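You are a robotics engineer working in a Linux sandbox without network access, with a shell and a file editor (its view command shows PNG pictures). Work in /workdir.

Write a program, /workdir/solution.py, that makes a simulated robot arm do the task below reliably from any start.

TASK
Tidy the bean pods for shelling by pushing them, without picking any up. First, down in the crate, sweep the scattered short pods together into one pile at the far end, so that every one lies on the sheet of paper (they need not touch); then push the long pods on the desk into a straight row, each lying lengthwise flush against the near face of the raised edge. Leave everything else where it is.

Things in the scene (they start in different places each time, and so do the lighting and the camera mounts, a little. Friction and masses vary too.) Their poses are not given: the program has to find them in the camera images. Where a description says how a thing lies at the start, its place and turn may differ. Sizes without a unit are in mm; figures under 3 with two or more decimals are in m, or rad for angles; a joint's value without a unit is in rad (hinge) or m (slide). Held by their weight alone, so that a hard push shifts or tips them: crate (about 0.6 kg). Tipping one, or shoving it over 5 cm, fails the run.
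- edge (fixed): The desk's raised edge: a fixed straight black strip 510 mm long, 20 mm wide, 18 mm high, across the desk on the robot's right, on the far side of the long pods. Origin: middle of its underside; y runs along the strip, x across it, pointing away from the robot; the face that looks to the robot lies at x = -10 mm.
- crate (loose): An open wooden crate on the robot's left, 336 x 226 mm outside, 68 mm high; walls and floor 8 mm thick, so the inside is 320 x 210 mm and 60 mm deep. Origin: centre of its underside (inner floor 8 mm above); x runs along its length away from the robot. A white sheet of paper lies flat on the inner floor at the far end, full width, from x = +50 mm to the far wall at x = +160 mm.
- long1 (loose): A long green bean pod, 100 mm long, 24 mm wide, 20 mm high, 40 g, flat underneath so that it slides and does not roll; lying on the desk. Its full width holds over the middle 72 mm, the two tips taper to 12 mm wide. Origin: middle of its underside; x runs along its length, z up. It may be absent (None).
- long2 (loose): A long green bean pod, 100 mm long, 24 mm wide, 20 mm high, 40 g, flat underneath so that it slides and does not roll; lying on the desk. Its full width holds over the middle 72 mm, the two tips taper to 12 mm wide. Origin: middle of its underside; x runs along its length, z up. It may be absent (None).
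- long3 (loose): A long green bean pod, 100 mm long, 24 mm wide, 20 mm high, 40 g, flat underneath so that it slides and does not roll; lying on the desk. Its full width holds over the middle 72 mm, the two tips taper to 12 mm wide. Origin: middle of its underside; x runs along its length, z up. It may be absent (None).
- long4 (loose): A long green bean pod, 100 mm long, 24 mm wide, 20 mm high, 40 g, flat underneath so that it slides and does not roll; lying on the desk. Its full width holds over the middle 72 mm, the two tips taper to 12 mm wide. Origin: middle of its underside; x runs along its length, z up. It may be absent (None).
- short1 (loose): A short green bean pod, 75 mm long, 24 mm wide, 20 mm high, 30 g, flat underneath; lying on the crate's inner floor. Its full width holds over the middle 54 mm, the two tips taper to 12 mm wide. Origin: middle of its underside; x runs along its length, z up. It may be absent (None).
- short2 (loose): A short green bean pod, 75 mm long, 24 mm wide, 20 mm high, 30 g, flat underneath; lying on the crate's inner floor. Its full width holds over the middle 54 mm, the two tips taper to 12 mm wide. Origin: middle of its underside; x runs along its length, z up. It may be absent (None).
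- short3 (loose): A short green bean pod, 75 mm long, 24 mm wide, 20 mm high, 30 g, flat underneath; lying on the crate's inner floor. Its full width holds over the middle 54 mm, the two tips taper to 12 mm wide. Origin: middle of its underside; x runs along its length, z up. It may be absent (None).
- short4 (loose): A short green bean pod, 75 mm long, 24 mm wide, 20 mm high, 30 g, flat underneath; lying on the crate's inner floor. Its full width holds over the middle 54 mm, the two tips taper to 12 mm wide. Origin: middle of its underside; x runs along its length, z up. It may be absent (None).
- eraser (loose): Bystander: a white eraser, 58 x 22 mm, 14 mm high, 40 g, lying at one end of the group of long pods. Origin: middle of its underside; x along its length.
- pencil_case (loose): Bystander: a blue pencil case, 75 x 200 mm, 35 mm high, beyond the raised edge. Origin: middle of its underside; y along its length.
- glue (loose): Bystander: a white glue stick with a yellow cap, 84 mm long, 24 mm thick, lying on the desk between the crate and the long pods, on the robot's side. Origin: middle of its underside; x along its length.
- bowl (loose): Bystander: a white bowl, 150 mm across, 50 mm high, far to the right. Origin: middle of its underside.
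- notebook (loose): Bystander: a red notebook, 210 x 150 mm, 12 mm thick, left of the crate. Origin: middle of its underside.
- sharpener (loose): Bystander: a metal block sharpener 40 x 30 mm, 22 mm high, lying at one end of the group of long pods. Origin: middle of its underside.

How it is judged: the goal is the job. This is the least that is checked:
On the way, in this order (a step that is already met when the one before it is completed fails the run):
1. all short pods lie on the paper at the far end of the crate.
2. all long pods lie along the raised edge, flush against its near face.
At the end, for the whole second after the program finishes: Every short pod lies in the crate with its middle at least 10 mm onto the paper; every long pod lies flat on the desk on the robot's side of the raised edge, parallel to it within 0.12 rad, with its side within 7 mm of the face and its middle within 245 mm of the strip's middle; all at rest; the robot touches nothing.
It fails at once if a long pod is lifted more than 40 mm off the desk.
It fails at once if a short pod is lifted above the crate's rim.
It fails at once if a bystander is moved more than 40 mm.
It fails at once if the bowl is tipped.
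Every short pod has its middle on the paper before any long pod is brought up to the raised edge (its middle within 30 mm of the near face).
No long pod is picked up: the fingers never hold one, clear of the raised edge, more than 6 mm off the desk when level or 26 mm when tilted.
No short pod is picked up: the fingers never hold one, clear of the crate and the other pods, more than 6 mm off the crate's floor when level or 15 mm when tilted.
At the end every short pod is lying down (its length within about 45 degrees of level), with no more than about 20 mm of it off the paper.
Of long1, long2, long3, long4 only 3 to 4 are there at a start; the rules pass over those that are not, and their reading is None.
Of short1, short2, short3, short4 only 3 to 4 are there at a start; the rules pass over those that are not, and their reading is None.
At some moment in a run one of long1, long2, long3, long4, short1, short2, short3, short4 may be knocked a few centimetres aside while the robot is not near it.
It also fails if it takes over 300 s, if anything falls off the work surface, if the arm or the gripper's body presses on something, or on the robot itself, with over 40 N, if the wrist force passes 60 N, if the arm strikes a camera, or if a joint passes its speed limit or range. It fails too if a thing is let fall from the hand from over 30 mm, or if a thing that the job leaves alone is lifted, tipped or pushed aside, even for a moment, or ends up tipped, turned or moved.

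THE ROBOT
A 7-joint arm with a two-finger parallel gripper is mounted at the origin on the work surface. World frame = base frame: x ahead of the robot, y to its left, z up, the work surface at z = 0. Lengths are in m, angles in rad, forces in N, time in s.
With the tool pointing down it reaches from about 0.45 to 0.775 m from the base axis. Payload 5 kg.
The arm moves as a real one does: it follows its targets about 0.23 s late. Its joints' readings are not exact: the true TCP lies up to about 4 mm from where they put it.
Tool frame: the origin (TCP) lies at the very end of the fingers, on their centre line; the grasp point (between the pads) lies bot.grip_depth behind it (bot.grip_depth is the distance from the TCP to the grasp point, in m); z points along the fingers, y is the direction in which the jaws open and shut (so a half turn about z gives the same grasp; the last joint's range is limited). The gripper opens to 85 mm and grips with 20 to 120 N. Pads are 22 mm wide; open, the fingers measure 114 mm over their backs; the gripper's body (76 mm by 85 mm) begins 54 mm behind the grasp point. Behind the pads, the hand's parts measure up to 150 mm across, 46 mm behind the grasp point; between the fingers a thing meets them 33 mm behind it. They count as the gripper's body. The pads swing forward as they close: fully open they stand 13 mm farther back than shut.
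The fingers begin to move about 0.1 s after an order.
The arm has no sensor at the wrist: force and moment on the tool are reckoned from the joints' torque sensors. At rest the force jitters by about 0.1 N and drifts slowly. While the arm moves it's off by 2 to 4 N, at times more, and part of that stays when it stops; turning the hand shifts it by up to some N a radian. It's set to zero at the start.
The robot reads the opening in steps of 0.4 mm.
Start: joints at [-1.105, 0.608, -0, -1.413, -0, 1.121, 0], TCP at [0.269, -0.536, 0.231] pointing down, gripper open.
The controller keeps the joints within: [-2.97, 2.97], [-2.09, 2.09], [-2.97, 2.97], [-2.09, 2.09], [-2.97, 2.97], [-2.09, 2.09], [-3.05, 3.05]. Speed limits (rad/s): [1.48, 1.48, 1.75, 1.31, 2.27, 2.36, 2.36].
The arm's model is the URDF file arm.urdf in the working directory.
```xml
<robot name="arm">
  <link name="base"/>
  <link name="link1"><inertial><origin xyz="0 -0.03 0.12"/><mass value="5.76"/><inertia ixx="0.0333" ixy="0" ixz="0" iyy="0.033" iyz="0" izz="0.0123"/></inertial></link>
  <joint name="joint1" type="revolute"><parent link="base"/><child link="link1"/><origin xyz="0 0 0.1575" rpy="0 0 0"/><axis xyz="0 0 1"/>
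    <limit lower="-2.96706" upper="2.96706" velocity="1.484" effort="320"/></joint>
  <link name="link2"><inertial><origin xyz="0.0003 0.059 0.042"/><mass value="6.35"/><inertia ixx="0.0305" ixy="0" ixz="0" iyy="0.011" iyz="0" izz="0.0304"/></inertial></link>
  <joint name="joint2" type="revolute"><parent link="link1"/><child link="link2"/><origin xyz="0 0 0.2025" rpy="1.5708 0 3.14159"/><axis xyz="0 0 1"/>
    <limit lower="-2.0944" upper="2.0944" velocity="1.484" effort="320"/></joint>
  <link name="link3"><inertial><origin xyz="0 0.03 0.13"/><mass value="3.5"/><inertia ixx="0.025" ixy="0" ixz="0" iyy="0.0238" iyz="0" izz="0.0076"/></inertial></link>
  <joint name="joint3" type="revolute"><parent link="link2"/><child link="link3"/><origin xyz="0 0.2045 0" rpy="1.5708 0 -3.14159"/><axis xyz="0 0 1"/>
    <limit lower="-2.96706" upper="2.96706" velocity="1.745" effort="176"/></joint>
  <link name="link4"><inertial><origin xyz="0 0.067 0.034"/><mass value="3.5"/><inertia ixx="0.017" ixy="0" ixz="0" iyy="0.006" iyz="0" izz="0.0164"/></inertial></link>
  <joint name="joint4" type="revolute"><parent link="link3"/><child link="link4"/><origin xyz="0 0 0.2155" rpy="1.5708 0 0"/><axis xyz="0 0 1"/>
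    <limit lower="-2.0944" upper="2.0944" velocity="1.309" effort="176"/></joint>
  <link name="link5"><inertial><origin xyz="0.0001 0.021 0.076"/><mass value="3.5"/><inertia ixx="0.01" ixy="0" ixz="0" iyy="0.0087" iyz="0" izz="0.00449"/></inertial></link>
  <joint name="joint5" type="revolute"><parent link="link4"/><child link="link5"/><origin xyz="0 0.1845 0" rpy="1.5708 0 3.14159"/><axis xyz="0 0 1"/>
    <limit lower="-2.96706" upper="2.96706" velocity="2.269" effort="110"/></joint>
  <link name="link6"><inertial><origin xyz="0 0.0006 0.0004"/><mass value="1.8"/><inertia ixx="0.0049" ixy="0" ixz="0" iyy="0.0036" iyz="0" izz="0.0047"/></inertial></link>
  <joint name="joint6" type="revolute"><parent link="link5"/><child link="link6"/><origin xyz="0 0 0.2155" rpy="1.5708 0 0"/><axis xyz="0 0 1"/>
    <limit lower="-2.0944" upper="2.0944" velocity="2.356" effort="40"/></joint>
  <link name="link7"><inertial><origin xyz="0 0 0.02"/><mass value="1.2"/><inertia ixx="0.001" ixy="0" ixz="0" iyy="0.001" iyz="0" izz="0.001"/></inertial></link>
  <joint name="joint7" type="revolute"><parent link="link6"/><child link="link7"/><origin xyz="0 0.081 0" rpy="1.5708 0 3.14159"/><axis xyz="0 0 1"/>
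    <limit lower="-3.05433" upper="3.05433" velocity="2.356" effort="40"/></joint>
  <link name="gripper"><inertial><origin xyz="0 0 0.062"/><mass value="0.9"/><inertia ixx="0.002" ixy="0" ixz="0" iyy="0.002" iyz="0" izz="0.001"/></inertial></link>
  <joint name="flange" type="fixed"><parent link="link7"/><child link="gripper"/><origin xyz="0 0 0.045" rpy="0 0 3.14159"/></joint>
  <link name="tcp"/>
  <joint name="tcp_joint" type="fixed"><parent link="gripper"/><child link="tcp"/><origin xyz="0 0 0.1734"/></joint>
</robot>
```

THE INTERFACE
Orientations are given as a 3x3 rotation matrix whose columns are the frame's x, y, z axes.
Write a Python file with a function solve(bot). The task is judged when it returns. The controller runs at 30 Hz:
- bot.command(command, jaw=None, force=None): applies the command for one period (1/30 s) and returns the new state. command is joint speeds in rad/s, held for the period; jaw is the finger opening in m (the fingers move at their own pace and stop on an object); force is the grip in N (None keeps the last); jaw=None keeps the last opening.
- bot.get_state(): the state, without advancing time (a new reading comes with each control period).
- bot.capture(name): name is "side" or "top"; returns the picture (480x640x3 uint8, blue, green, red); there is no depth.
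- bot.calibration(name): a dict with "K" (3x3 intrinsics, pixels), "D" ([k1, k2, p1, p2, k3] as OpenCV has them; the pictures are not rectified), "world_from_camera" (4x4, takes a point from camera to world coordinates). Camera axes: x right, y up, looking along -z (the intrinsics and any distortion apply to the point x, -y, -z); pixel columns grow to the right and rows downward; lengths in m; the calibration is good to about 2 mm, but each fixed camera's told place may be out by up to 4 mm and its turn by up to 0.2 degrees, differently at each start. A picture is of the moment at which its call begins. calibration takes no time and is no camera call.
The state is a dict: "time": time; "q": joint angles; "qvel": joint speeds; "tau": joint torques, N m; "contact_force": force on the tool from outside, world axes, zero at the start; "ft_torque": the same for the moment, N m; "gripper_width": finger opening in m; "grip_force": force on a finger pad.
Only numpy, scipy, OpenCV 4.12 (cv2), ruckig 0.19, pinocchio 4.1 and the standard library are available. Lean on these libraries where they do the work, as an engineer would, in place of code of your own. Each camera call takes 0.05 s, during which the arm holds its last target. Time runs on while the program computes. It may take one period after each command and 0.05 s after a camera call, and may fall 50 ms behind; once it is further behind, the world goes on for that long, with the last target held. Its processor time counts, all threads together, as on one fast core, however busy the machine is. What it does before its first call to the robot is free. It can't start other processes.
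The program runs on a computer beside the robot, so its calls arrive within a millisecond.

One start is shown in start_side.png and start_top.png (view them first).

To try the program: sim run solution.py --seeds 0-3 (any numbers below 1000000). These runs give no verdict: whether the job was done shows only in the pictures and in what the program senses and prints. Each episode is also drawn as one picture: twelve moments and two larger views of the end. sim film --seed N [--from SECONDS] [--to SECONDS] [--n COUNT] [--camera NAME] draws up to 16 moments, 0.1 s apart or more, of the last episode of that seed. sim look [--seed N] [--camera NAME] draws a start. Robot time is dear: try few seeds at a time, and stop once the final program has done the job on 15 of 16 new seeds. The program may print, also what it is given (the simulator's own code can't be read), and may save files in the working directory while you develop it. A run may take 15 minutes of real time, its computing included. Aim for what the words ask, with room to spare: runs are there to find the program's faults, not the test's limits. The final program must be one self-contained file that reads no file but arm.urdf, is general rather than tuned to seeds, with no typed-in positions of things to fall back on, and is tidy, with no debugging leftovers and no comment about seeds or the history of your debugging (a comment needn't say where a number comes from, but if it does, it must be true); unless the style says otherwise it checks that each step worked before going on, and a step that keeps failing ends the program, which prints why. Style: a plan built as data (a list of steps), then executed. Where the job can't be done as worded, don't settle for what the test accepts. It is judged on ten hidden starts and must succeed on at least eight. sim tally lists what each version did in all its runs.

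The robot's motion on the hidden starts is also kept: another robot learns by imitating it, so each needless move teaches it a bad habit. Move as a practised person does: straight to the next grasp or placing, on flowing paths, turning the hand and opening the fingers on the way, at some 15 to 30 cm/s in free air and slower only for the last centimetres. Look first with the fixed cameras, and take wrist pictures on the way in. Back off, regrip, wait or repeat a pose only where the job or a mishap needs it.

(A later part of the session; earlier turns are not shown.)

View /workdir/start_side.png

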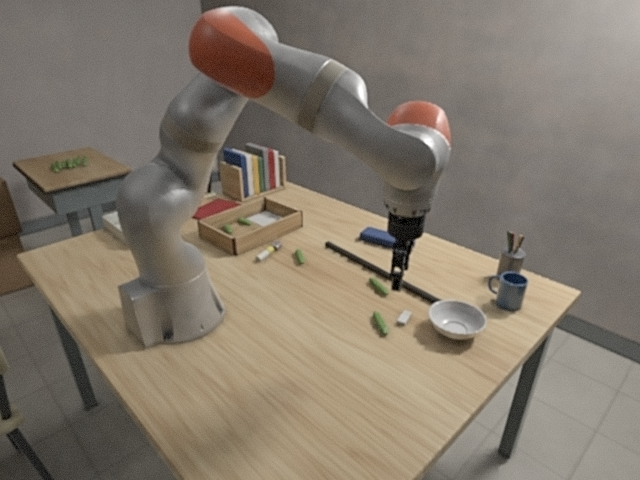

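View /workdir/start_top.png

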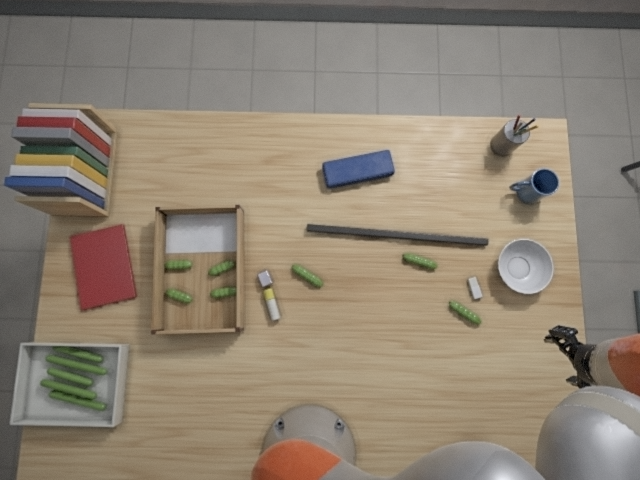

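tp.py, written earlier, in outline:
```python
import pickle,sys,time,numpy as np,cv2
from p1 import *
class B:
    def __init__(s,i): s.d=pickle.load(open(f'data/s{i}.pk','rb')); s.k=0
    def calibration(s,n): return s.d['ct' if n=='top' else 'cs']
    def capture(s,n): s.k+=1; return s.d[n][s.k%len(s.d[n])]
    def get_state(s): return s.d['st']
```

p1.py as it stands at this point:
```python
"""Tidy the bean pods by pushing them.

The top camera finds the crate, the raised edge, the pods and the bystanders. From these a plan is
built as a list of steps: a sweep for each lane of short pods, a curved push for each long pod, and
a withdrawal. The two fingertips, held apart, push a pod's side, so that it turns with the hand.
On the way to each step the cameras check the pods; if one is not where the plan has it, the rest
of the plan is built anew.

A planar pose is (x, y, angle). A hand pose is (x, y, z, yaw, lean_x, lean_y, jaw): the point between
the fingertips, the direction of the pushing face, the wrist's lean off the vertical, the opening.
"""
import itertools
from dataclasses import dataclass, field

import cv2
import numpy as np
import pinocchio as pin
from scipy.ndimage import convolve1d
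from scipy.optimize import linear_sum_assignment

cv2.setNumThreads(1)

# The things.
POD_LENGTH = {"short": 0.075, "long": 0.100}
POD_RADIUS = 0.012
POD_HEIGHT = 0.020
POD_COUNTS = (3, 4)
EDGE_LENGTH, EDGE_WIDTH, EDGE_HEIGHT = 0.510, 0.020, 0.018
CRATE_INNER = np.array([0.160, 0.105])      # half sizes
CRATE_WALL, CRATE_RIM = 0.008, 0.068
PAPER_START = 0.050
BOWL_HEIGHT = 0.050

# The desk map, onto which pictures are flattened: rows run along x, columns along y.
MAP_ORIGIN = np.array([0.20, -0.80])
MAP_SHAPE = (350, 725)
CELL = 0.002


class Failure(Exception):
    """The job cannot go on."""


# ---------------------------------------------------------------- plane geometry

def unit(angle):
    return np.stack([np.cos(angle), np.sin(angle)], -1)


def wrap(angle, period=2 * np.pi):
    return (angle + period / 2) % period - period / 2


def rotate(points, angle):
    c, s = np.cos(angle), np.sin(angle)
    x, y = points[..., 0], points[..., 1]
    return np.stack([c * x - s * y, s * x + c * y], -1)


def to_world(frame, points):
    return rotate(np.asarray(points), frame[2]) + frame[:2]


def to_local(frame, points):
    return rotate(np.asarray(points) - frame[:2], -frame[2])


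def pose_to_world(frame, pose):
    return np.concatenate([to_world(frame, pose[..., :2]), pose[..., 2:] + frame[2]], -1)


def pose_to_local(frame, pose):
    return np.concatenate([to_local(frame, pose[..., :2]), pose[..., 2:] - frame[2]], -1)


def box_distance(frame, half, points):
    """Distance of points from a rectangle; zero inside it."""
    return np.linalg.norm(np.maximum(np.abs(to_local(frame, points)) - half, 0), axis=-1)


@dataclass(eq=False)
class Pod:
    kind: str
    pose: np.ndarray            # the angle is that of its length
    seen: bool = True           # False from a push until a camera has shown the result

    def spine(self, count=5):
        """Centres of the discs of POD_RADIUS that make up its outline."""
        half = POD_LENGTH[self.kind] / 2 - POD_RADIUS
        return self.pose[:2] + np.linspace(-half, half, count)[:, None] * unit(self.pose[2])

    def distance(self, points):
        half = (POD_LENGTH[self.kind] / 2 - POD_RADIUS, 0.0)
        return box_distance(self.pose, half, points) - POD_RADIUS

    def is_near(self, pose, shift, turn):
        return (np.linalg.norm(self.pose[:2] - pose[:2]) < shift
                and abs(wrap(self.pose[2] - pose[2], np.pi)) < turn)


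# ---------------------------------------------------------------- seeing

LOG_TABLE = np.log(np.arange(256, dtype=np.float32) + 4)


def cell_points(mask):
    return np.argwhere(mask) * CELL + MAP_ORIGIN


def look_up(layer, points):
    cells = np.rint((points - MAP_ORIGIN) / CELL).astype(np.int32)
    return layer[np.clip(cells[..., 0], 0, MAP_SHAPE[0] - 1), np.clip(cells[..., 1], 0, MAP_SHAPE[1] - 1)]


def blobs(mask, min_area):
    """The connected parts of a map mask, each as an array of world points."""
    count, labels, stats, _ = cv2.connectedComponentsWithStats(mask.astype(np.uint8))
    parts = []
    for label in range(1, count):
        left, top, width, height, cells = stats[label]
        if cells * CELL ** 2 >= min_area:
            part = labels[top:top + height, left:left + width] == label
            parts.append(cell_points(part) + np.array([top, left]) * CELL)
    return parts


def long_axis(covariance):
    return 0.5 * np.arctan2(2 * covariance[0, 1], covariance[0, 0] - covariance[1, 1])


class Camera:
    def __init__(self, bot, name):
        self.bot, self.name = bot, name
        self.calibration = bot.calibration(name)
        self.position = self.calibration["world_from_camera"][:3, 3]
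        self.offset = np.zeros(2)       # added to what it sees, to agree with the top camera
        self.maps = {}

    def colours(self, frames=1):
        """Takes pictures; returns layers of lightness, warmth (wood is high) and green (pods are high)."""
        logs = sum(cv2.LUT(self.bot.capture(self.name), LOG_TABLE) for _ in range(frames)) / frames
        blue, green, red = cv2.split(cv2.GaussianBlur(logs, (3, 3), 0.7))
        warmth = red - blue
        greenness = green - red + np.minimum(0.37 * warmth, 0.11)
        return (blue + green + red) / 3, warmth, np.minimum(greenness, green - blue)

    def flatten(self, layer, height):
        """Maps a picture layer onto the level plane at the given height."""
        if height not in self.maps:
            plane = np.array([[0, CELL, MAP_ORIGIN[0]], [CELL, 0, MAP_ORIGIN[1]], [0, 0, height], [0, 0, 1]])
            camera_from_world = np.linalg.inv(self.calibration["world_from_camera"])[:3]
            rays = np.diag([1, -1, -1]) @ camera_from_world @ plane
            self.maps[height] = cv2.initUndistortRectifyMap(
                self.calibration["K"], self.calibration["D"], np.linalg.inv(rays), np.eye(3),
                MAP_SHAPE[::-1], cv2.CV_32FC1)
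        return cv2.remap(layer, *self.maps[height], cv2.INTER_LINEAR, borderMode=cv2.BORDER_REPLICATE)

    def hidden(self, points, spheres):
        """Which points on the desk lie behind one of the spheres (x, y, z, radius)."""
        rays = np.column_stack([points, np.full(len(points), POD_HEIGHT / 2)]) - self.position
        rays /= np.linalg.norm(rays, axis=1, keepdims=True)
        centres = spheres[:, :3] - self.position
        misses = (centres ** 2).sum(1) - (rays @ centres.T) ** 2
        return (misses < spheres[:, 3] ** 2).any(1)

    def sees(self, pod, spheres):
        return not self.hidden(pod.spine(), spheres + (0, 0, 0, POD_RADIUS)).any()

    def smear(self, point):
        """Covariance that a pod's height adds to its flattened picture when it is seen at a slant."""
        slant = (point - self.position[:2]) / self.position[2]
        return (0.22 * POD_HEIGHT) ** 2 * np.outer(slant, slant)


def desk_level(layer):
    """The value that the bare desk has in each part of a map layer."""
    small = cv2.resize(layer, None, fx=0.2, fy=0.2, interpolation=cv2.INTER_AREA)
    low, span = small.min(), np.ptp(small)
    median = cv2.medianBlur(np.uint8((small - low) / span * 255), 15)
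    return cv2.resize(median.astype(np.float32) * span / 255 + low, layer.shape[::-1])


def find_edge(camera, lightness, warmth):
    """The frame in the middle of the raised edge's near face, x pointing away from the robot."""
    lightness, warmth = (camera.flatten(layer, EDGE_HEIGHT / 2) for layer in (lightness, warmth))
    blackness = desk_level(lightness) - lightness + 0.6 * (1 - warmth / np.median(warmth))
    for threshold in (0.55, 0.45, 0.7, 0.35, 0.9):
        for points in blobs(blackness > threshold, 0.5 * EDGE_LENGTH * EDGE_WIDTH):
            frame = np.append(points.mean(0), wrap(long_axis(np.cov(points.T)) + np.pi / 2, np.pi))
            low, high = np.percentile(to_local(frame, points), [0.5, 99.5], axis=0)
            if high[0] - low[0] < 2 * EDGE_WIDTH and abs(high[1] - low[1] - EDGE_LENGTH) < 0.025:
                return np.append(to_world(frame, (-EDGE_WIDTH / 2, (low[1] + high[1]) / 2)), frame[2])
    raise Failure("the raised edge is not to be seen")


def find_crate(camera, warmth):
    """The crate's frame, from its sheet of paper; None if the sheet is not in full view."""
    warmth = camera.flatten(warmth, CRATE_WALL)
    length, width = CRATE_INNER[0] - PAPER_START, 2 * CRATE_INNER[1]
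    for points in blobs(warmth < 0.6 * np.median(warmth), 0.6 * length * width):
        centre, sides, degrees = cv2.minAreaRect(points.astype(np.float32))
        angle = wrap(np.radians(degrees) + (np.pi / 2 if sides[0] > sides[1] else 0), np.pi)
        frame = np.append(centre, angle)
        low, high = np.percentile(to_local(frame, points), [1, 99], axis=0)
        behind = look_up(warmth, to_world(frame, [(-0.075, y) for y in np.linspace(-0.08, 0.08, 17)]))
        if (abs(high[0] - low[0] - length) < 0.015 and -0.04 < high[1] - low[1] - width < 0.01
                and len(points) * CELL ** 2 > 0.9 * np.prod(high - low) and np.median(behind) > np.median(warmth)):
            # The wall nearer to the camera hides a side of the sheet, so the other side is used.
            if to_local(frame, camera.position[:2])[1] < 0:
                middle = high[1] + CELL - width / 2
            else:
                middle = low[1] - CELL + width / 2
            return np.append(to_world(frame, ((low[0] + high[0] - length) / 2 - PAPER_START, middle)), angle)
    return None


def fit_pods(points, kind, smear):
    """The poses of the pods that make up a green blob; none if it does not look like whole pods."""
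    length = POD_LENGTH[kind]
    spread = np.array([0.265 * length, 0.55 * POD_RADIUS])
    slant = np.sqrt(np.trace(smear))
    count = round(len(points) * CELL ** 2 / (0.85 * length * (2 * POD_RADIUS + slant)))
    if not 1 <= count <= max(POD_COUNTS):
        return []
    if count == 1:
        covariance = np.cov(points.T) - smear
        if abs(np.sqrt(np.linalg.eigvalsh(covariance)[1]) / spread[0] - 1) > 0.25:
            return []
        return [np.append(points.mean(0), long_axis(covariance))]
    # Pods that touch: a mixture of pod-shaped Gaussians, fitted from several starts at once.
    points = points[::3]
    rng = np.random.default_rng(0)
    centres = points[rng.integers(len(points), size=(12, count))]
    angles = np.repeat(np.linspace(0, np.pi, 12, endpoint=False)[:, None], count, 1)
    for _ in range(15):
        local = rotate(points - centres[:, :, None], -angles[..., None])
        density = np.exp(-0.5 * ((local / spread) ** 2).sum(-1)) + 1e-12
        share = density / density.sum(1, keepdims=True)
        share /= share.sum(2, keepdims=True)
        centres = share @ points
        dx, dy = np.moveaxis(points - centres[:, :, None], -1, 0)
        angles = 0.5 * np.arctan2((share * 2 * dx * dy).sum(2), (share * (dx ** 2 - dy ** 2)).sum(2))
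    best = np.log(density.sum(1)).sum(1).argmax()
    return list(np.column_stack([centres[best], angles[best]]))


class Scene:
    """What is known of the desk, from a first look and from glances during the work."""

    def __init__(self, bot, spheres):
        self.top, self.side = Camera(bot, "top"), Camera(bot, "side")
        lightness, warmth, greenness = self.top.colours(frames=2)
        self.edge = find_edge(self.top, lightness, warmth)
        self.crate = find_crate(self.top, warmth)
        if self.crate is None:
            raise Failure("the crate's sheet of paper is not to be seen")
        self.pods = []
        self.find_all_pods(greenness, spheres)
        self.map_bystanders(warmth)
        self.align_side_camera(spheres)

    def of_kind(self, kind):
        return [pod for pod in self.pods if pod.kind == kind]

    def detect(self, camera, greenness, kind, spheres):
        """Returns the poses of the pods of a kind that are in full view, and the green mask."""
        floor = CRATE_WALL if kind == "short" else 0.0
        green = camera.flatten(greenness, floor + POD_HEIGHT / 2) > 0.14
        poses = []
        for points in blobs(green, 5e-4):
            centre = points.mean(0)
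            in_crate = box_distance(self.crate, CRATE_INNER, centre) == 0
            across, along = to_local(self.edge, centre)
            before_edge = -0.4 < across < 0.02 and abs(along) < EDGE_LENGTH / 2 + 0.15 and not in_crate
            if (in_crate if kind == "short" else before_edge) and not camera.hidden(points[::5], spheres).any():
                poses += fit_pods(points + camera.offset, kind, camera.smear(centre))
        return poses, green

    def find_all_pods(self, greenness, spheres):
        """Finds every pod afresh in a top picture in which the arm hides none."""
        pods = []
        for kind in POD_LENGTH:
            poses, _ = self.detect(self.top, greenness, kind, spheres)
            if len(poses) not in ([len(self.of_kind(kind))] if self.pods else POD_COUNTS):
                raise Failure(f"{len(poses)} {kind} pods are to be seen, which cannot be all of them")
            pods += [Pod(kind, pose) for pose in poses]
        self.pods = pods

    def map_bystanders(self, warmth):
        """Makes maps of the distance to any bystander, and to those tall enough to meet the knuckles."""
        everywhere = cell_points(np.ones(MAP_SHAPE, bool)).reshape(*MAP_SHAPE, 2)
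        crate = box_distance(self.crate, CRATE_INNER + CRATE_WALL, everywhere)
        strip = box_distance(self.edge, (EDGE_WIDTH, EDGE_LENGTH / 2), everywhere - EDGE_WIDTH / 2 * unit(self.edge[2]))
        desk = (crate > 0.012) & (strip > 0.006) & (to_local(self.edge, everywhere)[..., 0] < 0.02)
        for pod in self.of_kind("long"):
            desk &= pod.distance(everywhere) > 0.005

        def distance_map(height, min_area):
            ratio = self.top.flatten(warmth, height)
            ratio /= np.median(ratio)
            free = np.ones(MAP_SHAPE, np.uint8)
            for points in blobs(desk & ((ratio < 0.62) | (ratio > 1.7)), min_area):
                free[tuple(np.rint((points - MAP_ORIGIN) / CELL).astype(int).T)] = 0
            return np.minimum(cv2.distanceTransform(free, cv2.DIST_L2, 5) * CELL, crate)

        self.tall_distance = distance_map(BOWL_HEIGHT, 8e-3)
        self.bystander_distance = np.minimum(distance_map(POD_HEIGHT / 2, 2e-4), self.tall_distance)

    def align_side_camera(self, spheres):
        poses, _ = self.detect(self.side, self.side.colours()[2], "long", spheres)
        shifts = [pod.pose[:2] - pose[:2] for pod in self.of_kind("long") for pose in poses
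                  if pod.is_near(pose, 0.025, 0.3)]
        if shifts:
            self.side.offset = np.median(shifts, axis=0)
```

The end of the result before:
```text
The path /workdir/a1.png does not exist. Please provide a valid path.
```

```bash
cd /workdir; cat > t2.py <<'E'
from tp import *
np.set_printoptions(precision=2,suppress=True,linewidth=200)
sp=np.array([[0,0,.36,.1]]); o=[]
for i in [0,2,5,7,12,15,20,24]:
    b=B(i); s=Scene(b,sp); row=[]
    for c in (s.top,s.side):
        g=c.flatten(c.colours()[2],.01)
        row.append(np.clip(g*700,0,255).astype('u1')[::-1,::-1][100:300,150:600])
        for P in blobs(g>.14,3e-4):
            m=P.mean(0)
            for p in s.of_kind('long'):
                if np.linalg.norm(m-p.pose[:2])<.03: print(i,c.name,len(P)*4,np.sqrt(np.abs(np.linalg.eigvalsh(np.cov(P.T)-c.smear(m))))*1e3,np.sqrt(np.trace(c.smear(m))).round(4),'%.0f'%np.degrees(p.pose[2]),look_up(g,P).max())
    o.append(np.hstack(row))
cv2.imwrite('a.png',np.vstack(o))
E
python t2.py
```

View /workdir/a.png

```text
0 top 2024 [ 6.5  24.91] 0.001 71 0.32835504
0 top 2036 [ 6.59 24.79] 0.0004 68 0.30854937
0 top 2076 [ 6.54 25.41] 0.0017 -87 0.32504612
0 side 1504 [ 4.15 21.42] 0.0069 71 0.22653468
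0 side 1092 [ 3.13 19.25] 0.008 68 0.20200069
0 side 2248 [ 5.62 22.67] 0.0064 -87 0.26082572
2 top 2080 [ 6.63 25.24] 0.0005 23 0.29930314
2 top 2060 [ 6.52 25.43] 0.0005 62 0.30665785
2 top 1972 [ 6.25 25.23] 0.0015 85 0.32852432
2 side 1540 [ 4.93 20.37] 0.0077 23 0.23699366
2 side 1988 [ 5.   22.79] 0.0063 85 0.23907198
2 side 1092 [ 4.45 16.46] 0.0081 62 0.212264
5 top 2072 [ 6.61 25.08] 0.0008 29 0.31276453
5 top 1948 [ 6.31 24.86] 0.0005 68 0.31369156
5 top 1948 [ 6.3  24.94] 0.0008 -47 0.3299992
5 side 1508 [ 5.11 21.86] 0.0068 29 0.2641396
5 side 1276 [ 4.15 19.72] 0.0079 68 0.19620284
5 side 1852 [ 1.48 19.58] 0.0075 -47 0.2190957
7 top 1808 [ 5.91 24.2 ] 0.0016 65 0.3171376
7 top 1752 [ 5.81 24.23] 0.001 -87 0.30177623
7 top 1672 [ 5.65 23.85] 0.0006 23 0.29924613
7 top 1744 [ 5.81 24.22] 0.0009 -27 0.27220762
7 side 364 [ 2.88 14.84] 0.006 65 0.15810388
7 side 676 [ 4.59 19.53] 0.0068 -87 0.17228489
7 side 956 [ 2.68 17.41] 0.0077 23 0.18437748
7 side 708 [ 6.4 18.2] 0.0076 -27 0.16127959
12 top 2084 [ 6.66 25.12] 0.0006 30 0.29459387
12 top 1984 [ 6.3  25.32] 0.0013 87 0.2948468
12 top 1960 [ 6.28 25.05] 0.0006 -51 0.31375605
12 top 2080 [ 6.6  25.22] 0.0011 52 0.29347435
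12 side 1840 [ 5.87 23.29] 0.0068 30 0.27736354
12 side 2300 [ 6.05 24.21] 0.0061 87 0.2762387
12 side 2648 [ 6.09 21.29] 0.008 -51 0.23709014
12 side 1828 [ 5.98 22.9 ] 0.0068 52 0.27816975
15 top 1652 [ 5.42 24.53] 0.0009 -26 0.24032211
15 top 1612 [ 5.46 23.73] 0.0005 -70 0.24152303
15 top 1628 [ 5.47 23.98] 0.0017 -63 0.23909563
15 side 2256 [ 5.19 22.66] 0.0066 -26 0.23944728
15 side 2108 [ 4.39 21.4 ] 0.0073 -70 0.23549983
15 side 2180 [ 4.43 23.33] 0.0062 -63 0.2501323
20 top 1240 [ 4.32 22.78] 0.0016 -54 0.19970334
20 top 1468 [ 5.01 23.73] 0.0009 -80 0.23285788
20 top 1888 [ 6.1  24.82] 0.0006 61 0.30912924
20 side 2632 [ 6.47 24.02] 0.0061 -54 0.2603826
20 side 2328 [ 5.72 22.69] 0.0069 -80 0.24922222
20 side 1820 [ 5.72 22.99] 0.0078 61 0.2785266
24 top 1808 [ 5.92 24.61] 0.0006 -83 0.30885282
24 top 1388 [ 4.72 23.35] 0.0015 68 0.23405042
24 top 1732 [ 5.73 24.39] 0.0005 41 0.28843594
24 top 1436 [ 4.89 23.35] 0.0011 73 0.2432002
24 side 1696 [ 3.32 21.34] 0.0069 -83 0.2257411
24 side 1776 [ 5.23 22.65] 0.0062 68 0.24173757
24 side 1128 [ 4.22 20.04] 0.0078 41 0.21185535
24 side 1680 [ 4.76 21.97] 0.0067 73 0.22181043
```

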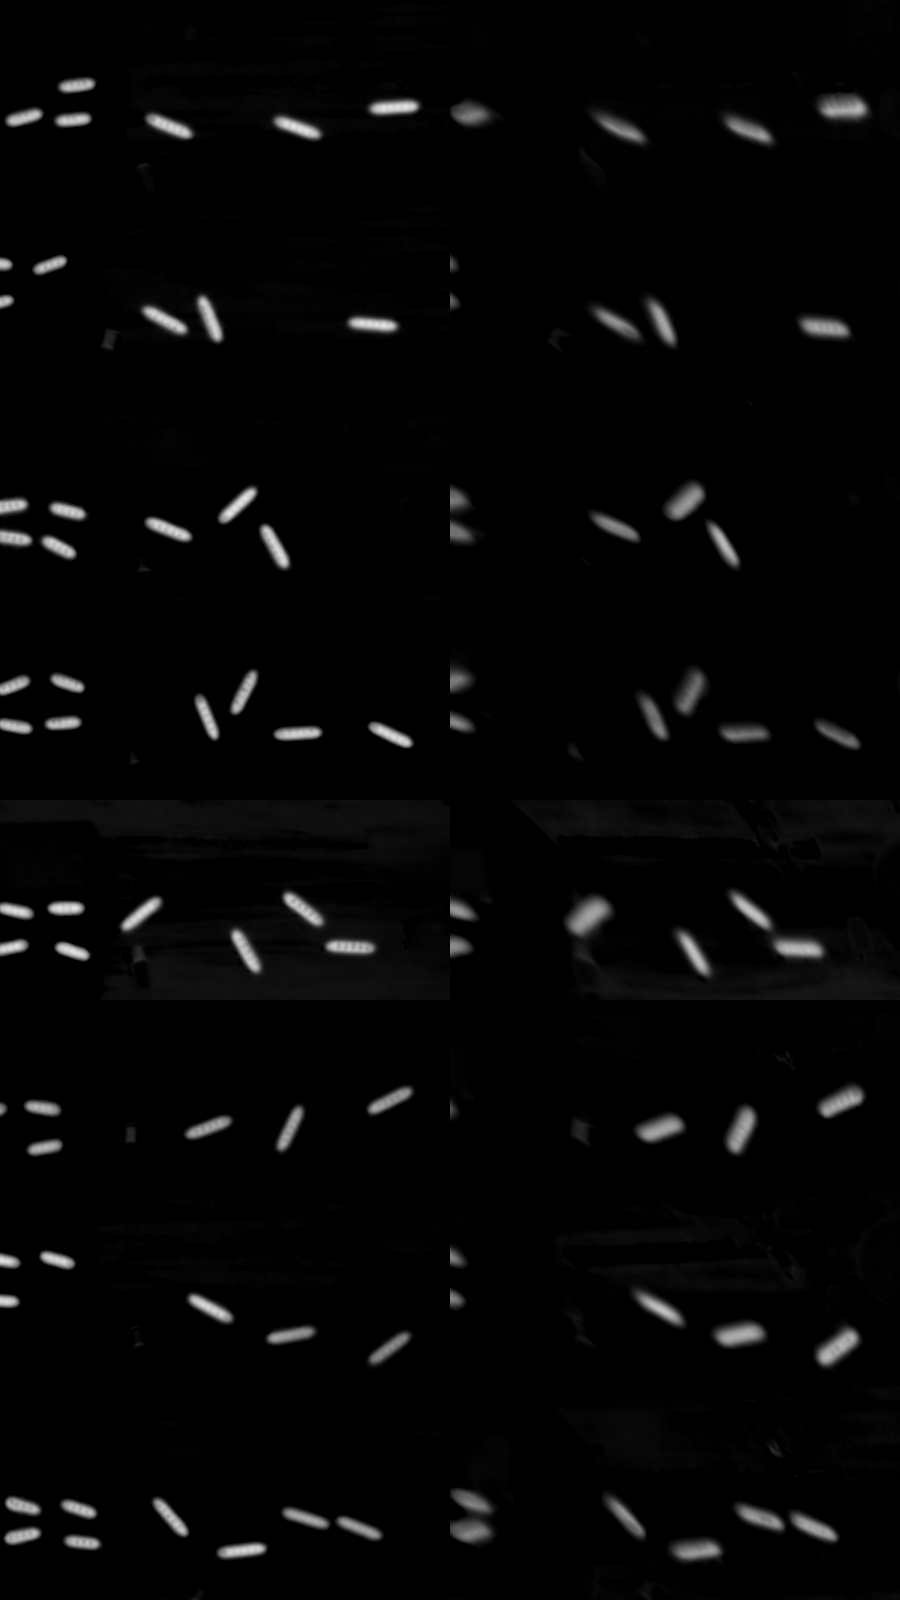

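```bash
cd /workdir; python - <<'E'
s=open('p1.py').read()
s=s.replace("""        green = camera.flatten(greenness, floor + POD_HEIGHT / 2) > 0.14
""","""        greenness = camera.flatten(greenness, floor + POD_HEIGHT / 2)
        greenness -= np.median(greenness[::8, ::8])
        peaks = cv2.dilate(greenness, np.ones((15, 15), np.uint8))
        green = (peaks > 0.15) & (greenness > 0.5 * peaks)
""")
s=s.replace("0.265 * length","0.25 * length").replace("0.85 * length * (2 * POD_RADIUS + slant)","0.78 * length * (2 * POD_RADIUS + slant)")
open('p1.py','w').write(s)
E
python t2.py >/dev/null; python tp.py
```

View /workdir/a1.png

View /workdir/a0.png

```text
0 0.11 crate [527. 242.  -4.] short [-66. -46.] [-69.  52.] [  2. -49.] r [507. 446. 654.] off [4. 2.] serr [4. 2. 2.]
1 0.11 crate [538. 261.   0.] short [-72.  64.] [-58. -63.] [ 6. 54.] [ 10. -57.] r [526. 437. 470.] off [ 1. 13.] serr [1. 2. 1.]
2 0.10 crate [556. 300.   2.] short [-63.  58.] [  8. -54.] [17. 57.] r [467. 459. 600.] off [7. 4.] serr [1. 2. 2.]
3 0.11 crate [477. 220.   1.] short [-77.  67.] [-74. -58.] [  2. -45.] [12. 53.] r [526. 483. 631. 501.] off [-2. -9.] serr [ 1.  3. 11.]
4 0.10 crate [523. 292.  -4.] short [-65. -45.] [  4. -45.] [ 8. 50.] r [456. 453. 492.] off [ 0. -1.] serr [0. 2. 3.]
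5 0.11 crate [480. 265.  -5.] short [-72. -43.] [-63.  51.] [  1. -54.] [-1. 65.] r [453. 440. 505.] off [-4. -4.] serr [2. 2. 2.]
6 0.11 crate [553. 317.  -2.] short [-74. -45.] [-64.  54.] [  7. -51.] [16. 55.] r [540. 490. 512. 486.] off [-6. -7.] serr [0. 1. 2.]
7 0.11 crate [515. 271.   3.] short [-67.  50.] [-66. -46.] [14. 49.] [ 13. -59.] r [609. 497. 469. 533.] off [ 1. -6.] serr [0. 1. 1.]
8 0.14 crate [584. 290.  -2.] short [-68. -54.] [-65.  52.] [ -0. -55.] r [555. 494. 464. 503.] off [3. 5.] serr [2. 2. 1.]
9 0.12 crate [547. 284.   5.] short [-70.  64.] [-63. -49.] [-1. 56.] [ -0. -58.] r [524. 445. 453. 542.] off [ 9. -3.] serr [3. 1. 2.]
10 0.11 crate [500. 264.  -4.] short [-59.  63.] [  3. -53.] [17. 59.] r [556. 468. 511. 590.] off [-0. -8.] serr [2. 3. 2.]
11 0.11 crate [528. 229.  -4.] short [-71. -44.] [-67.  55.] [  7. -57.] [16. 54.] r [501. 467. 494. 622.] off [-8. -5.] serr [2. 2. 3.]
12 0.12 crate [467. 264.   2.] short [-73. -59.] [-62.  65.] [11. 52.] [ 13. -49.] r [421. 537. 475. 545.] off [ 5. -4.] serr [2. 1. 1.]
13 0.16 crate [506. 287.  -6.] short [-77. -48.] [-74.  62.] [  8. -57.] [-3. 69.] r [469. 426. 590. 499.] off [ 5. -0.] serr [1. 3. 3.]
14 0.12 crate [511. 272.   3.] short [-73. -46.] [-57.  64.] [ 17. -56.] r [615. 511. 424. 494.] off [1. 4.] serr [1. 1. 2.]
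15 0.11 crate [468. 309.   0.] short [-65. -52.] [ 4. 60.] [ 14. -47.] r [499. 449. 659.] off [3. 3.] serr [1. 1. 1.]
16 0.10 crate [477. 322.  -2.] short [-74.  49.] [-59. -55.] [  4. -52.] [-1. 56.] r [573. 511. 508.] off [-6. -5.] serr [0. 3. 1.]
17 0.12 crate [509. 239.   1.] short [-71.  69.] [  9. -46.] [ 9. 61.] r [493. 578. 475. 510.] off [-6.  1.] serr [1. 2. 2.]
18 0.10 crate [478. 257.  -5.] short [-74. -49.] [-69.  57.] [  9. -60.] [ 2. 63.] r [463. 602. 506.] off [-3. -6.] serr [1. 2. 2.]
19 0.10 crate [512. 285.   0.] short [-66.  47.] [-66. -44.] [  9. -49.] [14. 55.] r [515. 440. 591. 509.] off [-3. -2.] serr [1. 2. 3.]
20 0.10 crate [568. 285.   2.] short [-70.  62.] [  7. -53.] [10. 58.] r [589. 488. 488.] off [-0. -2.] serr [1. 1. 2.]
21 0.09 crate [534. 344.  -5.] short [-63. -56.] [  6. -59.] [ 4. 46.] r [427. 553. 482.] off [10.  9.] serr [2. 2. 2.]
Traceback (most recent call last):
  File "/workdir/tp.py", line 17, in <module>
    err=[min(([*((p.pose-q)[:2]*1e3),np.degrees(wrap(p.pose[2]-q[2],np.pi))] for q in ps),key=lambda e:np.hypot(*e[:2])) for p in s.of_kind('long')]
         ~~~^^^^^^^^^^^^^^^^^^^^^^^^^^^^^^^^^^^^^^^^^^^^^^^^^^^^^^^^^^^^^^^^^^^^^^^^^^^^^^^^^^^^^^^^^^^^^^^^^^^^^^^^^^^^
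ValueError: min() iterable argument is empty
```

```text
The path /workdir/a1.png does not exist. Please provide a valid path.
```

```text
The path /workdir/a0.png does not exist. Please provide a valid path.
```

```bash
cd /workdir; sed -i 's/for q in ps),key/for q in ps+[np.zeros(3)]),key/' tp.py; python tp.py | tail -10; sed -i 's/\[0,2,5,7,12,15,20,24\]/[3,22]/' t2.py; python t2.py; python -c "
import pickle,cv2
a=cv2.imread('a.png');b=pickle.load(open('data/s22.pk','rb'))['side'][0][150:375,100:550]
cv2.imwrite('a.png',cv2.vconcat([a,cv2.resize(b,(900,450))]))"
```

View /workdir/a1.png

View /workdir/a.png

```text
22 0.17 crate [529. 286.   3.] short [-66.  52.] [-59. -57.] [ 0. 56.] [ 15. -51.] r [530. 466. 438. 529.] off [0. 0.] serr [468. 341.  85.]
23 0.11 crate [479. 341.  -3.] short [-60. -55.] [-59.  68.] [  7. -55.] [13. 58.] r [544. 472. 501. 651.] off [ 7. -1.] serr [1. 2. 3.]
24 0.10 crate [480. 235.  -4.] short [-63. -58.] [-59.  63.] [  3. -46.] [ 0. 68.] r [420. 577. 465. 532.] off [-0. 10.] serr [1. 1. 1.]
25 0.11 crate [520. 271.   3.] short [-71.  63.] [-61. -56.] [ 0. 69.] [  0. -55.] r [499. 517. 446.] off [-9. -5.] serr [1. 2. 2.]
26 0.11 crate [481. 341.  -4.] short [-68.  54.] [ 10. -46.] [10. 56.] r [600. 528. 469. 447.] off [-7. -2.] serr [2. 1. 0.]
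27 0.12 crate [473. 337.  -6.] short [-67. -49.] [-66.  52.] [ 6. 61.] r [595. 460. 533.] off [10. -0.] serr [1. 1. 3.]
28 0.10 crate [484. 292.   6.] short [-67. -56.] [-58.  67.] [  1. -52.] r [450. 560. 564.] off [0. 4.] serr [0. 2. 1.]
29 0.10 crate [460. 261.  -2.] short [-63.  65.] [-57. -44.] [  2. -49.] [ 4. 51.] r [594. 477. 557.] off [4. 7.] serr [ 24. 294.  23.]
30 0.10 crate [478. 276.  -5.] short [-74.  53.] [  5. -57.] [16. 49.] r [477. 552. 469. 622.] off [-3. -0.] serr [0. 1. 2.]
31 0.10 crate [516. 320.  -4.] short [-60.  60.] [  7. -52.] [ 9. 59.] r [474. 534. 438.] off [12.  2.] serr [1. 0. 3.]
3 top 2080 [ 6.65 25.05] 0.0012 -35 0.3260327
3 top 1984 [ 6.48 24.58] 0.0006 -56 0.31440413
3 top 1972 [ 6.28 24.75] 0.0016 58 0.33286527
3 top 2056 [ 6.55 25.33] 0.0007 -86 0.3154906
3 side 1732 [ 2.67 20.9 ] 0.0064 -35 0.22769804
3 side 1488 [ 3.99 20.32] 0.0074 -56 0.18900037
3 side 1384 [ 4.25 21.65] 0.0063 58 0.21516189
3 side 1256 [ 2.58 18.93] 0.0079 -86 0.19017528
22 top 1960 [ 6.38 24.66] 0.0013 85 0.31892362
22 top 1864 [ 6.19 24.15] 0.0007 29 0.3151035
22 top 1916 [ 6.14 25.27] 0.0005 -43 0.28096157
22 top 2020 [ 6.43 25.23] 0.001 -61 0.3006498
22 side 492 [ 3.99 16.72] 0.0062 85 0.15783007
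```

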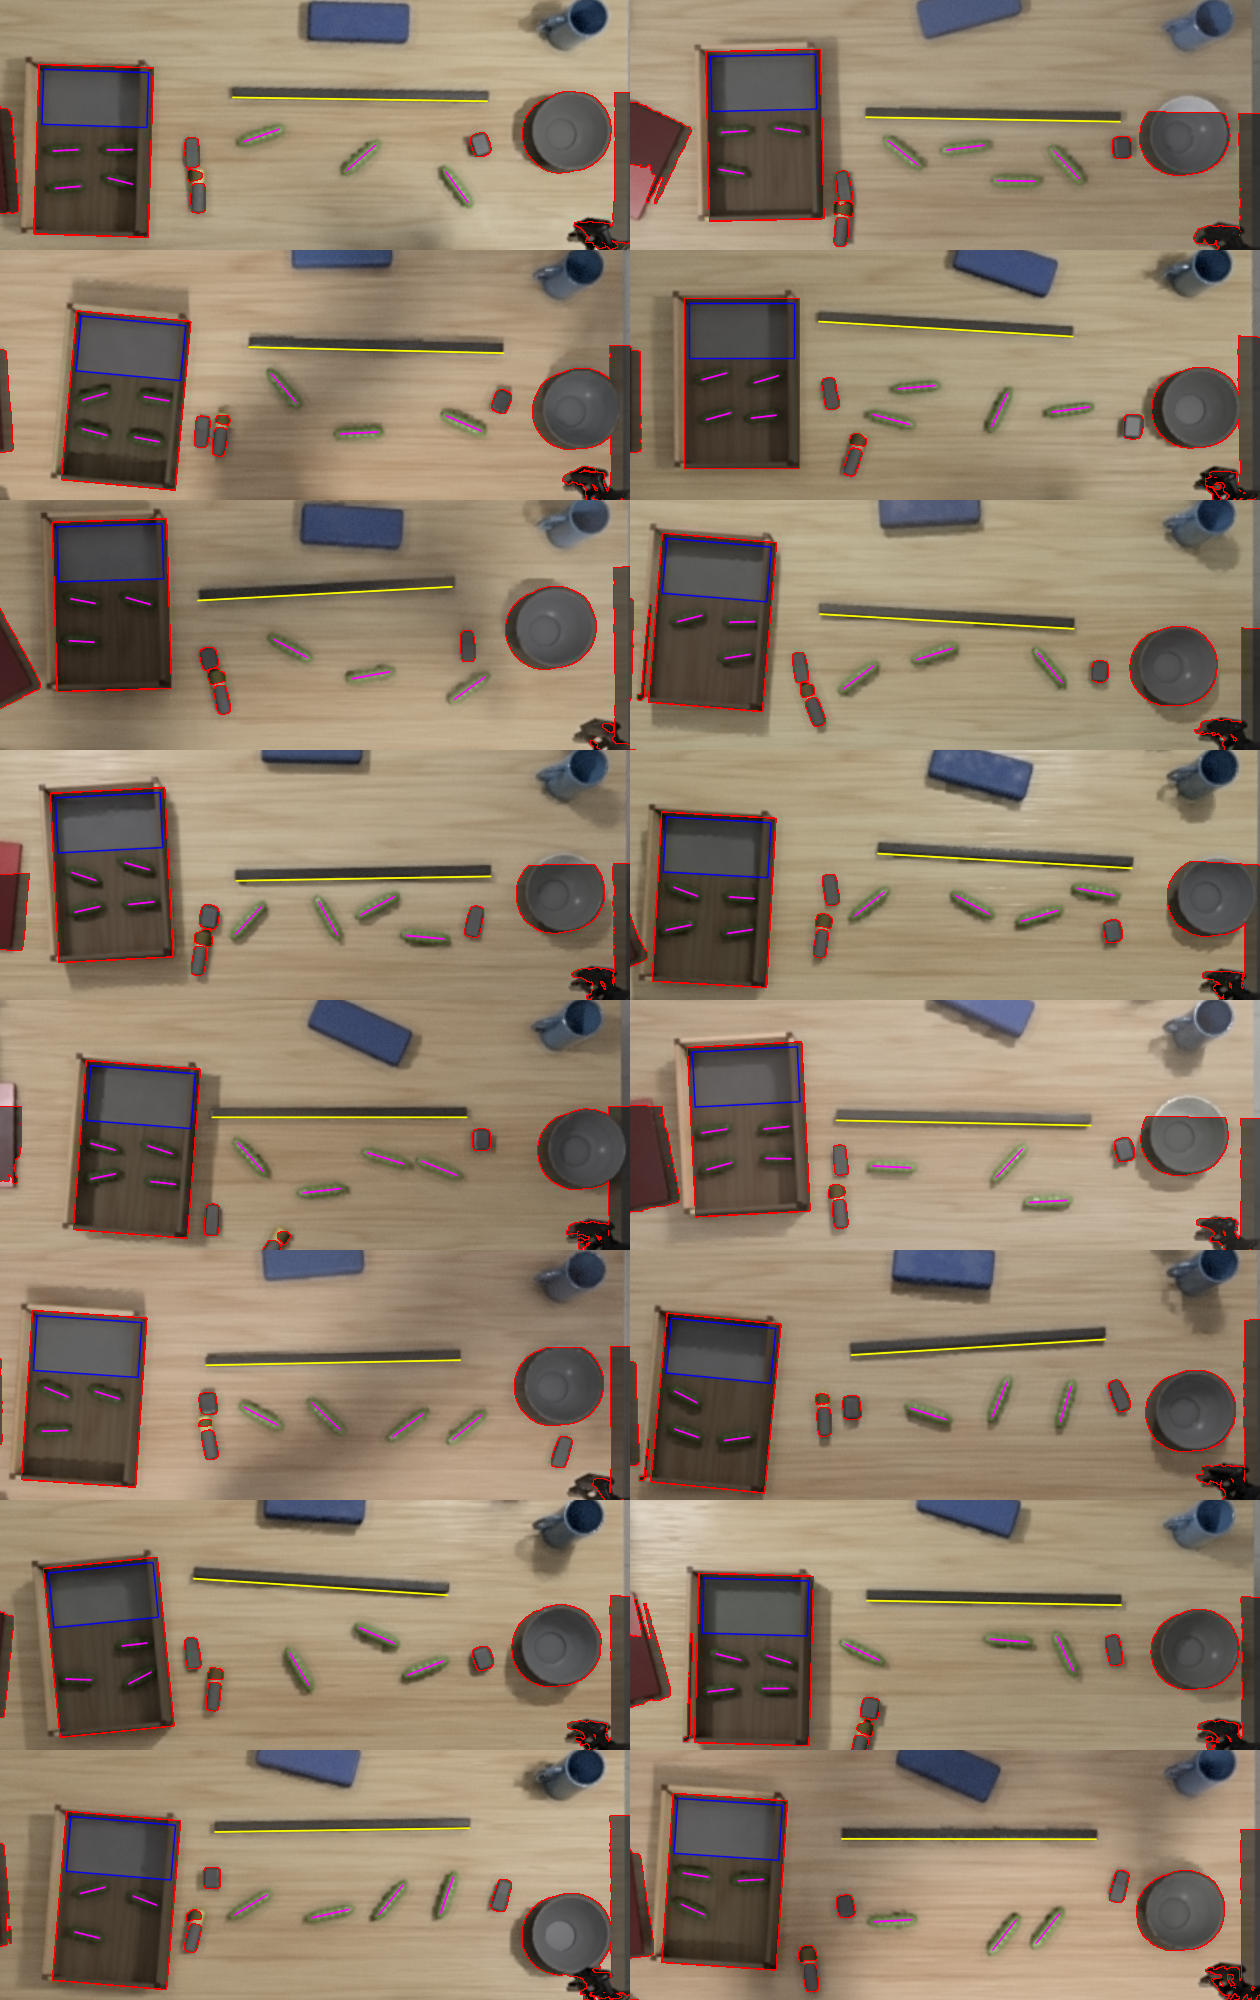

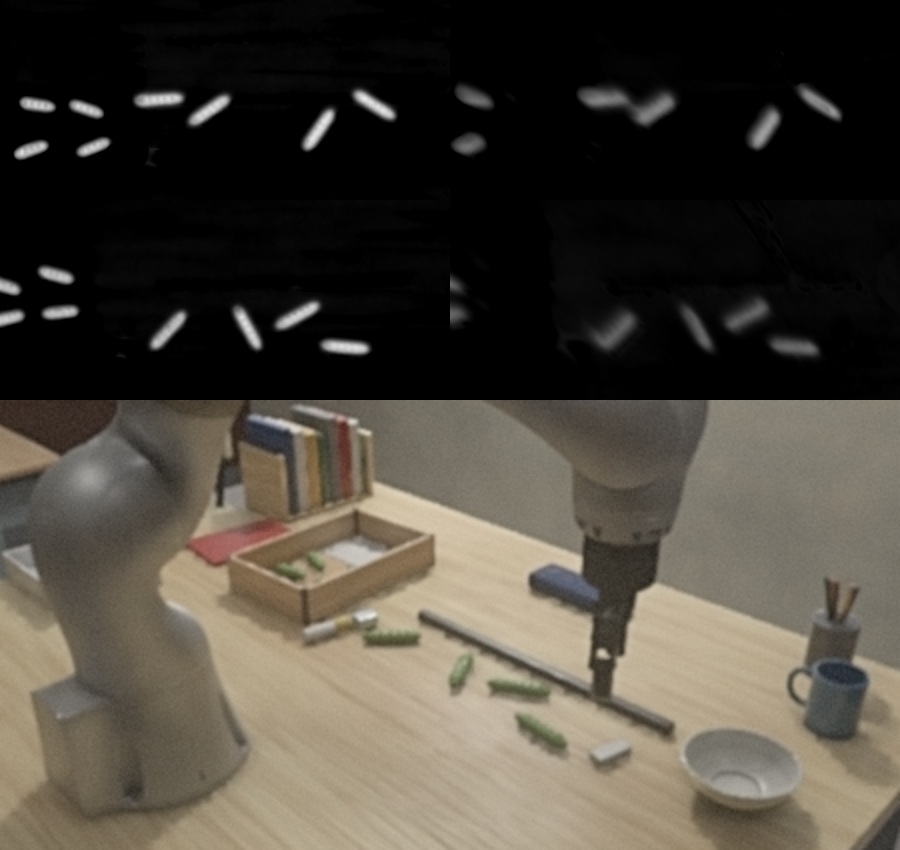

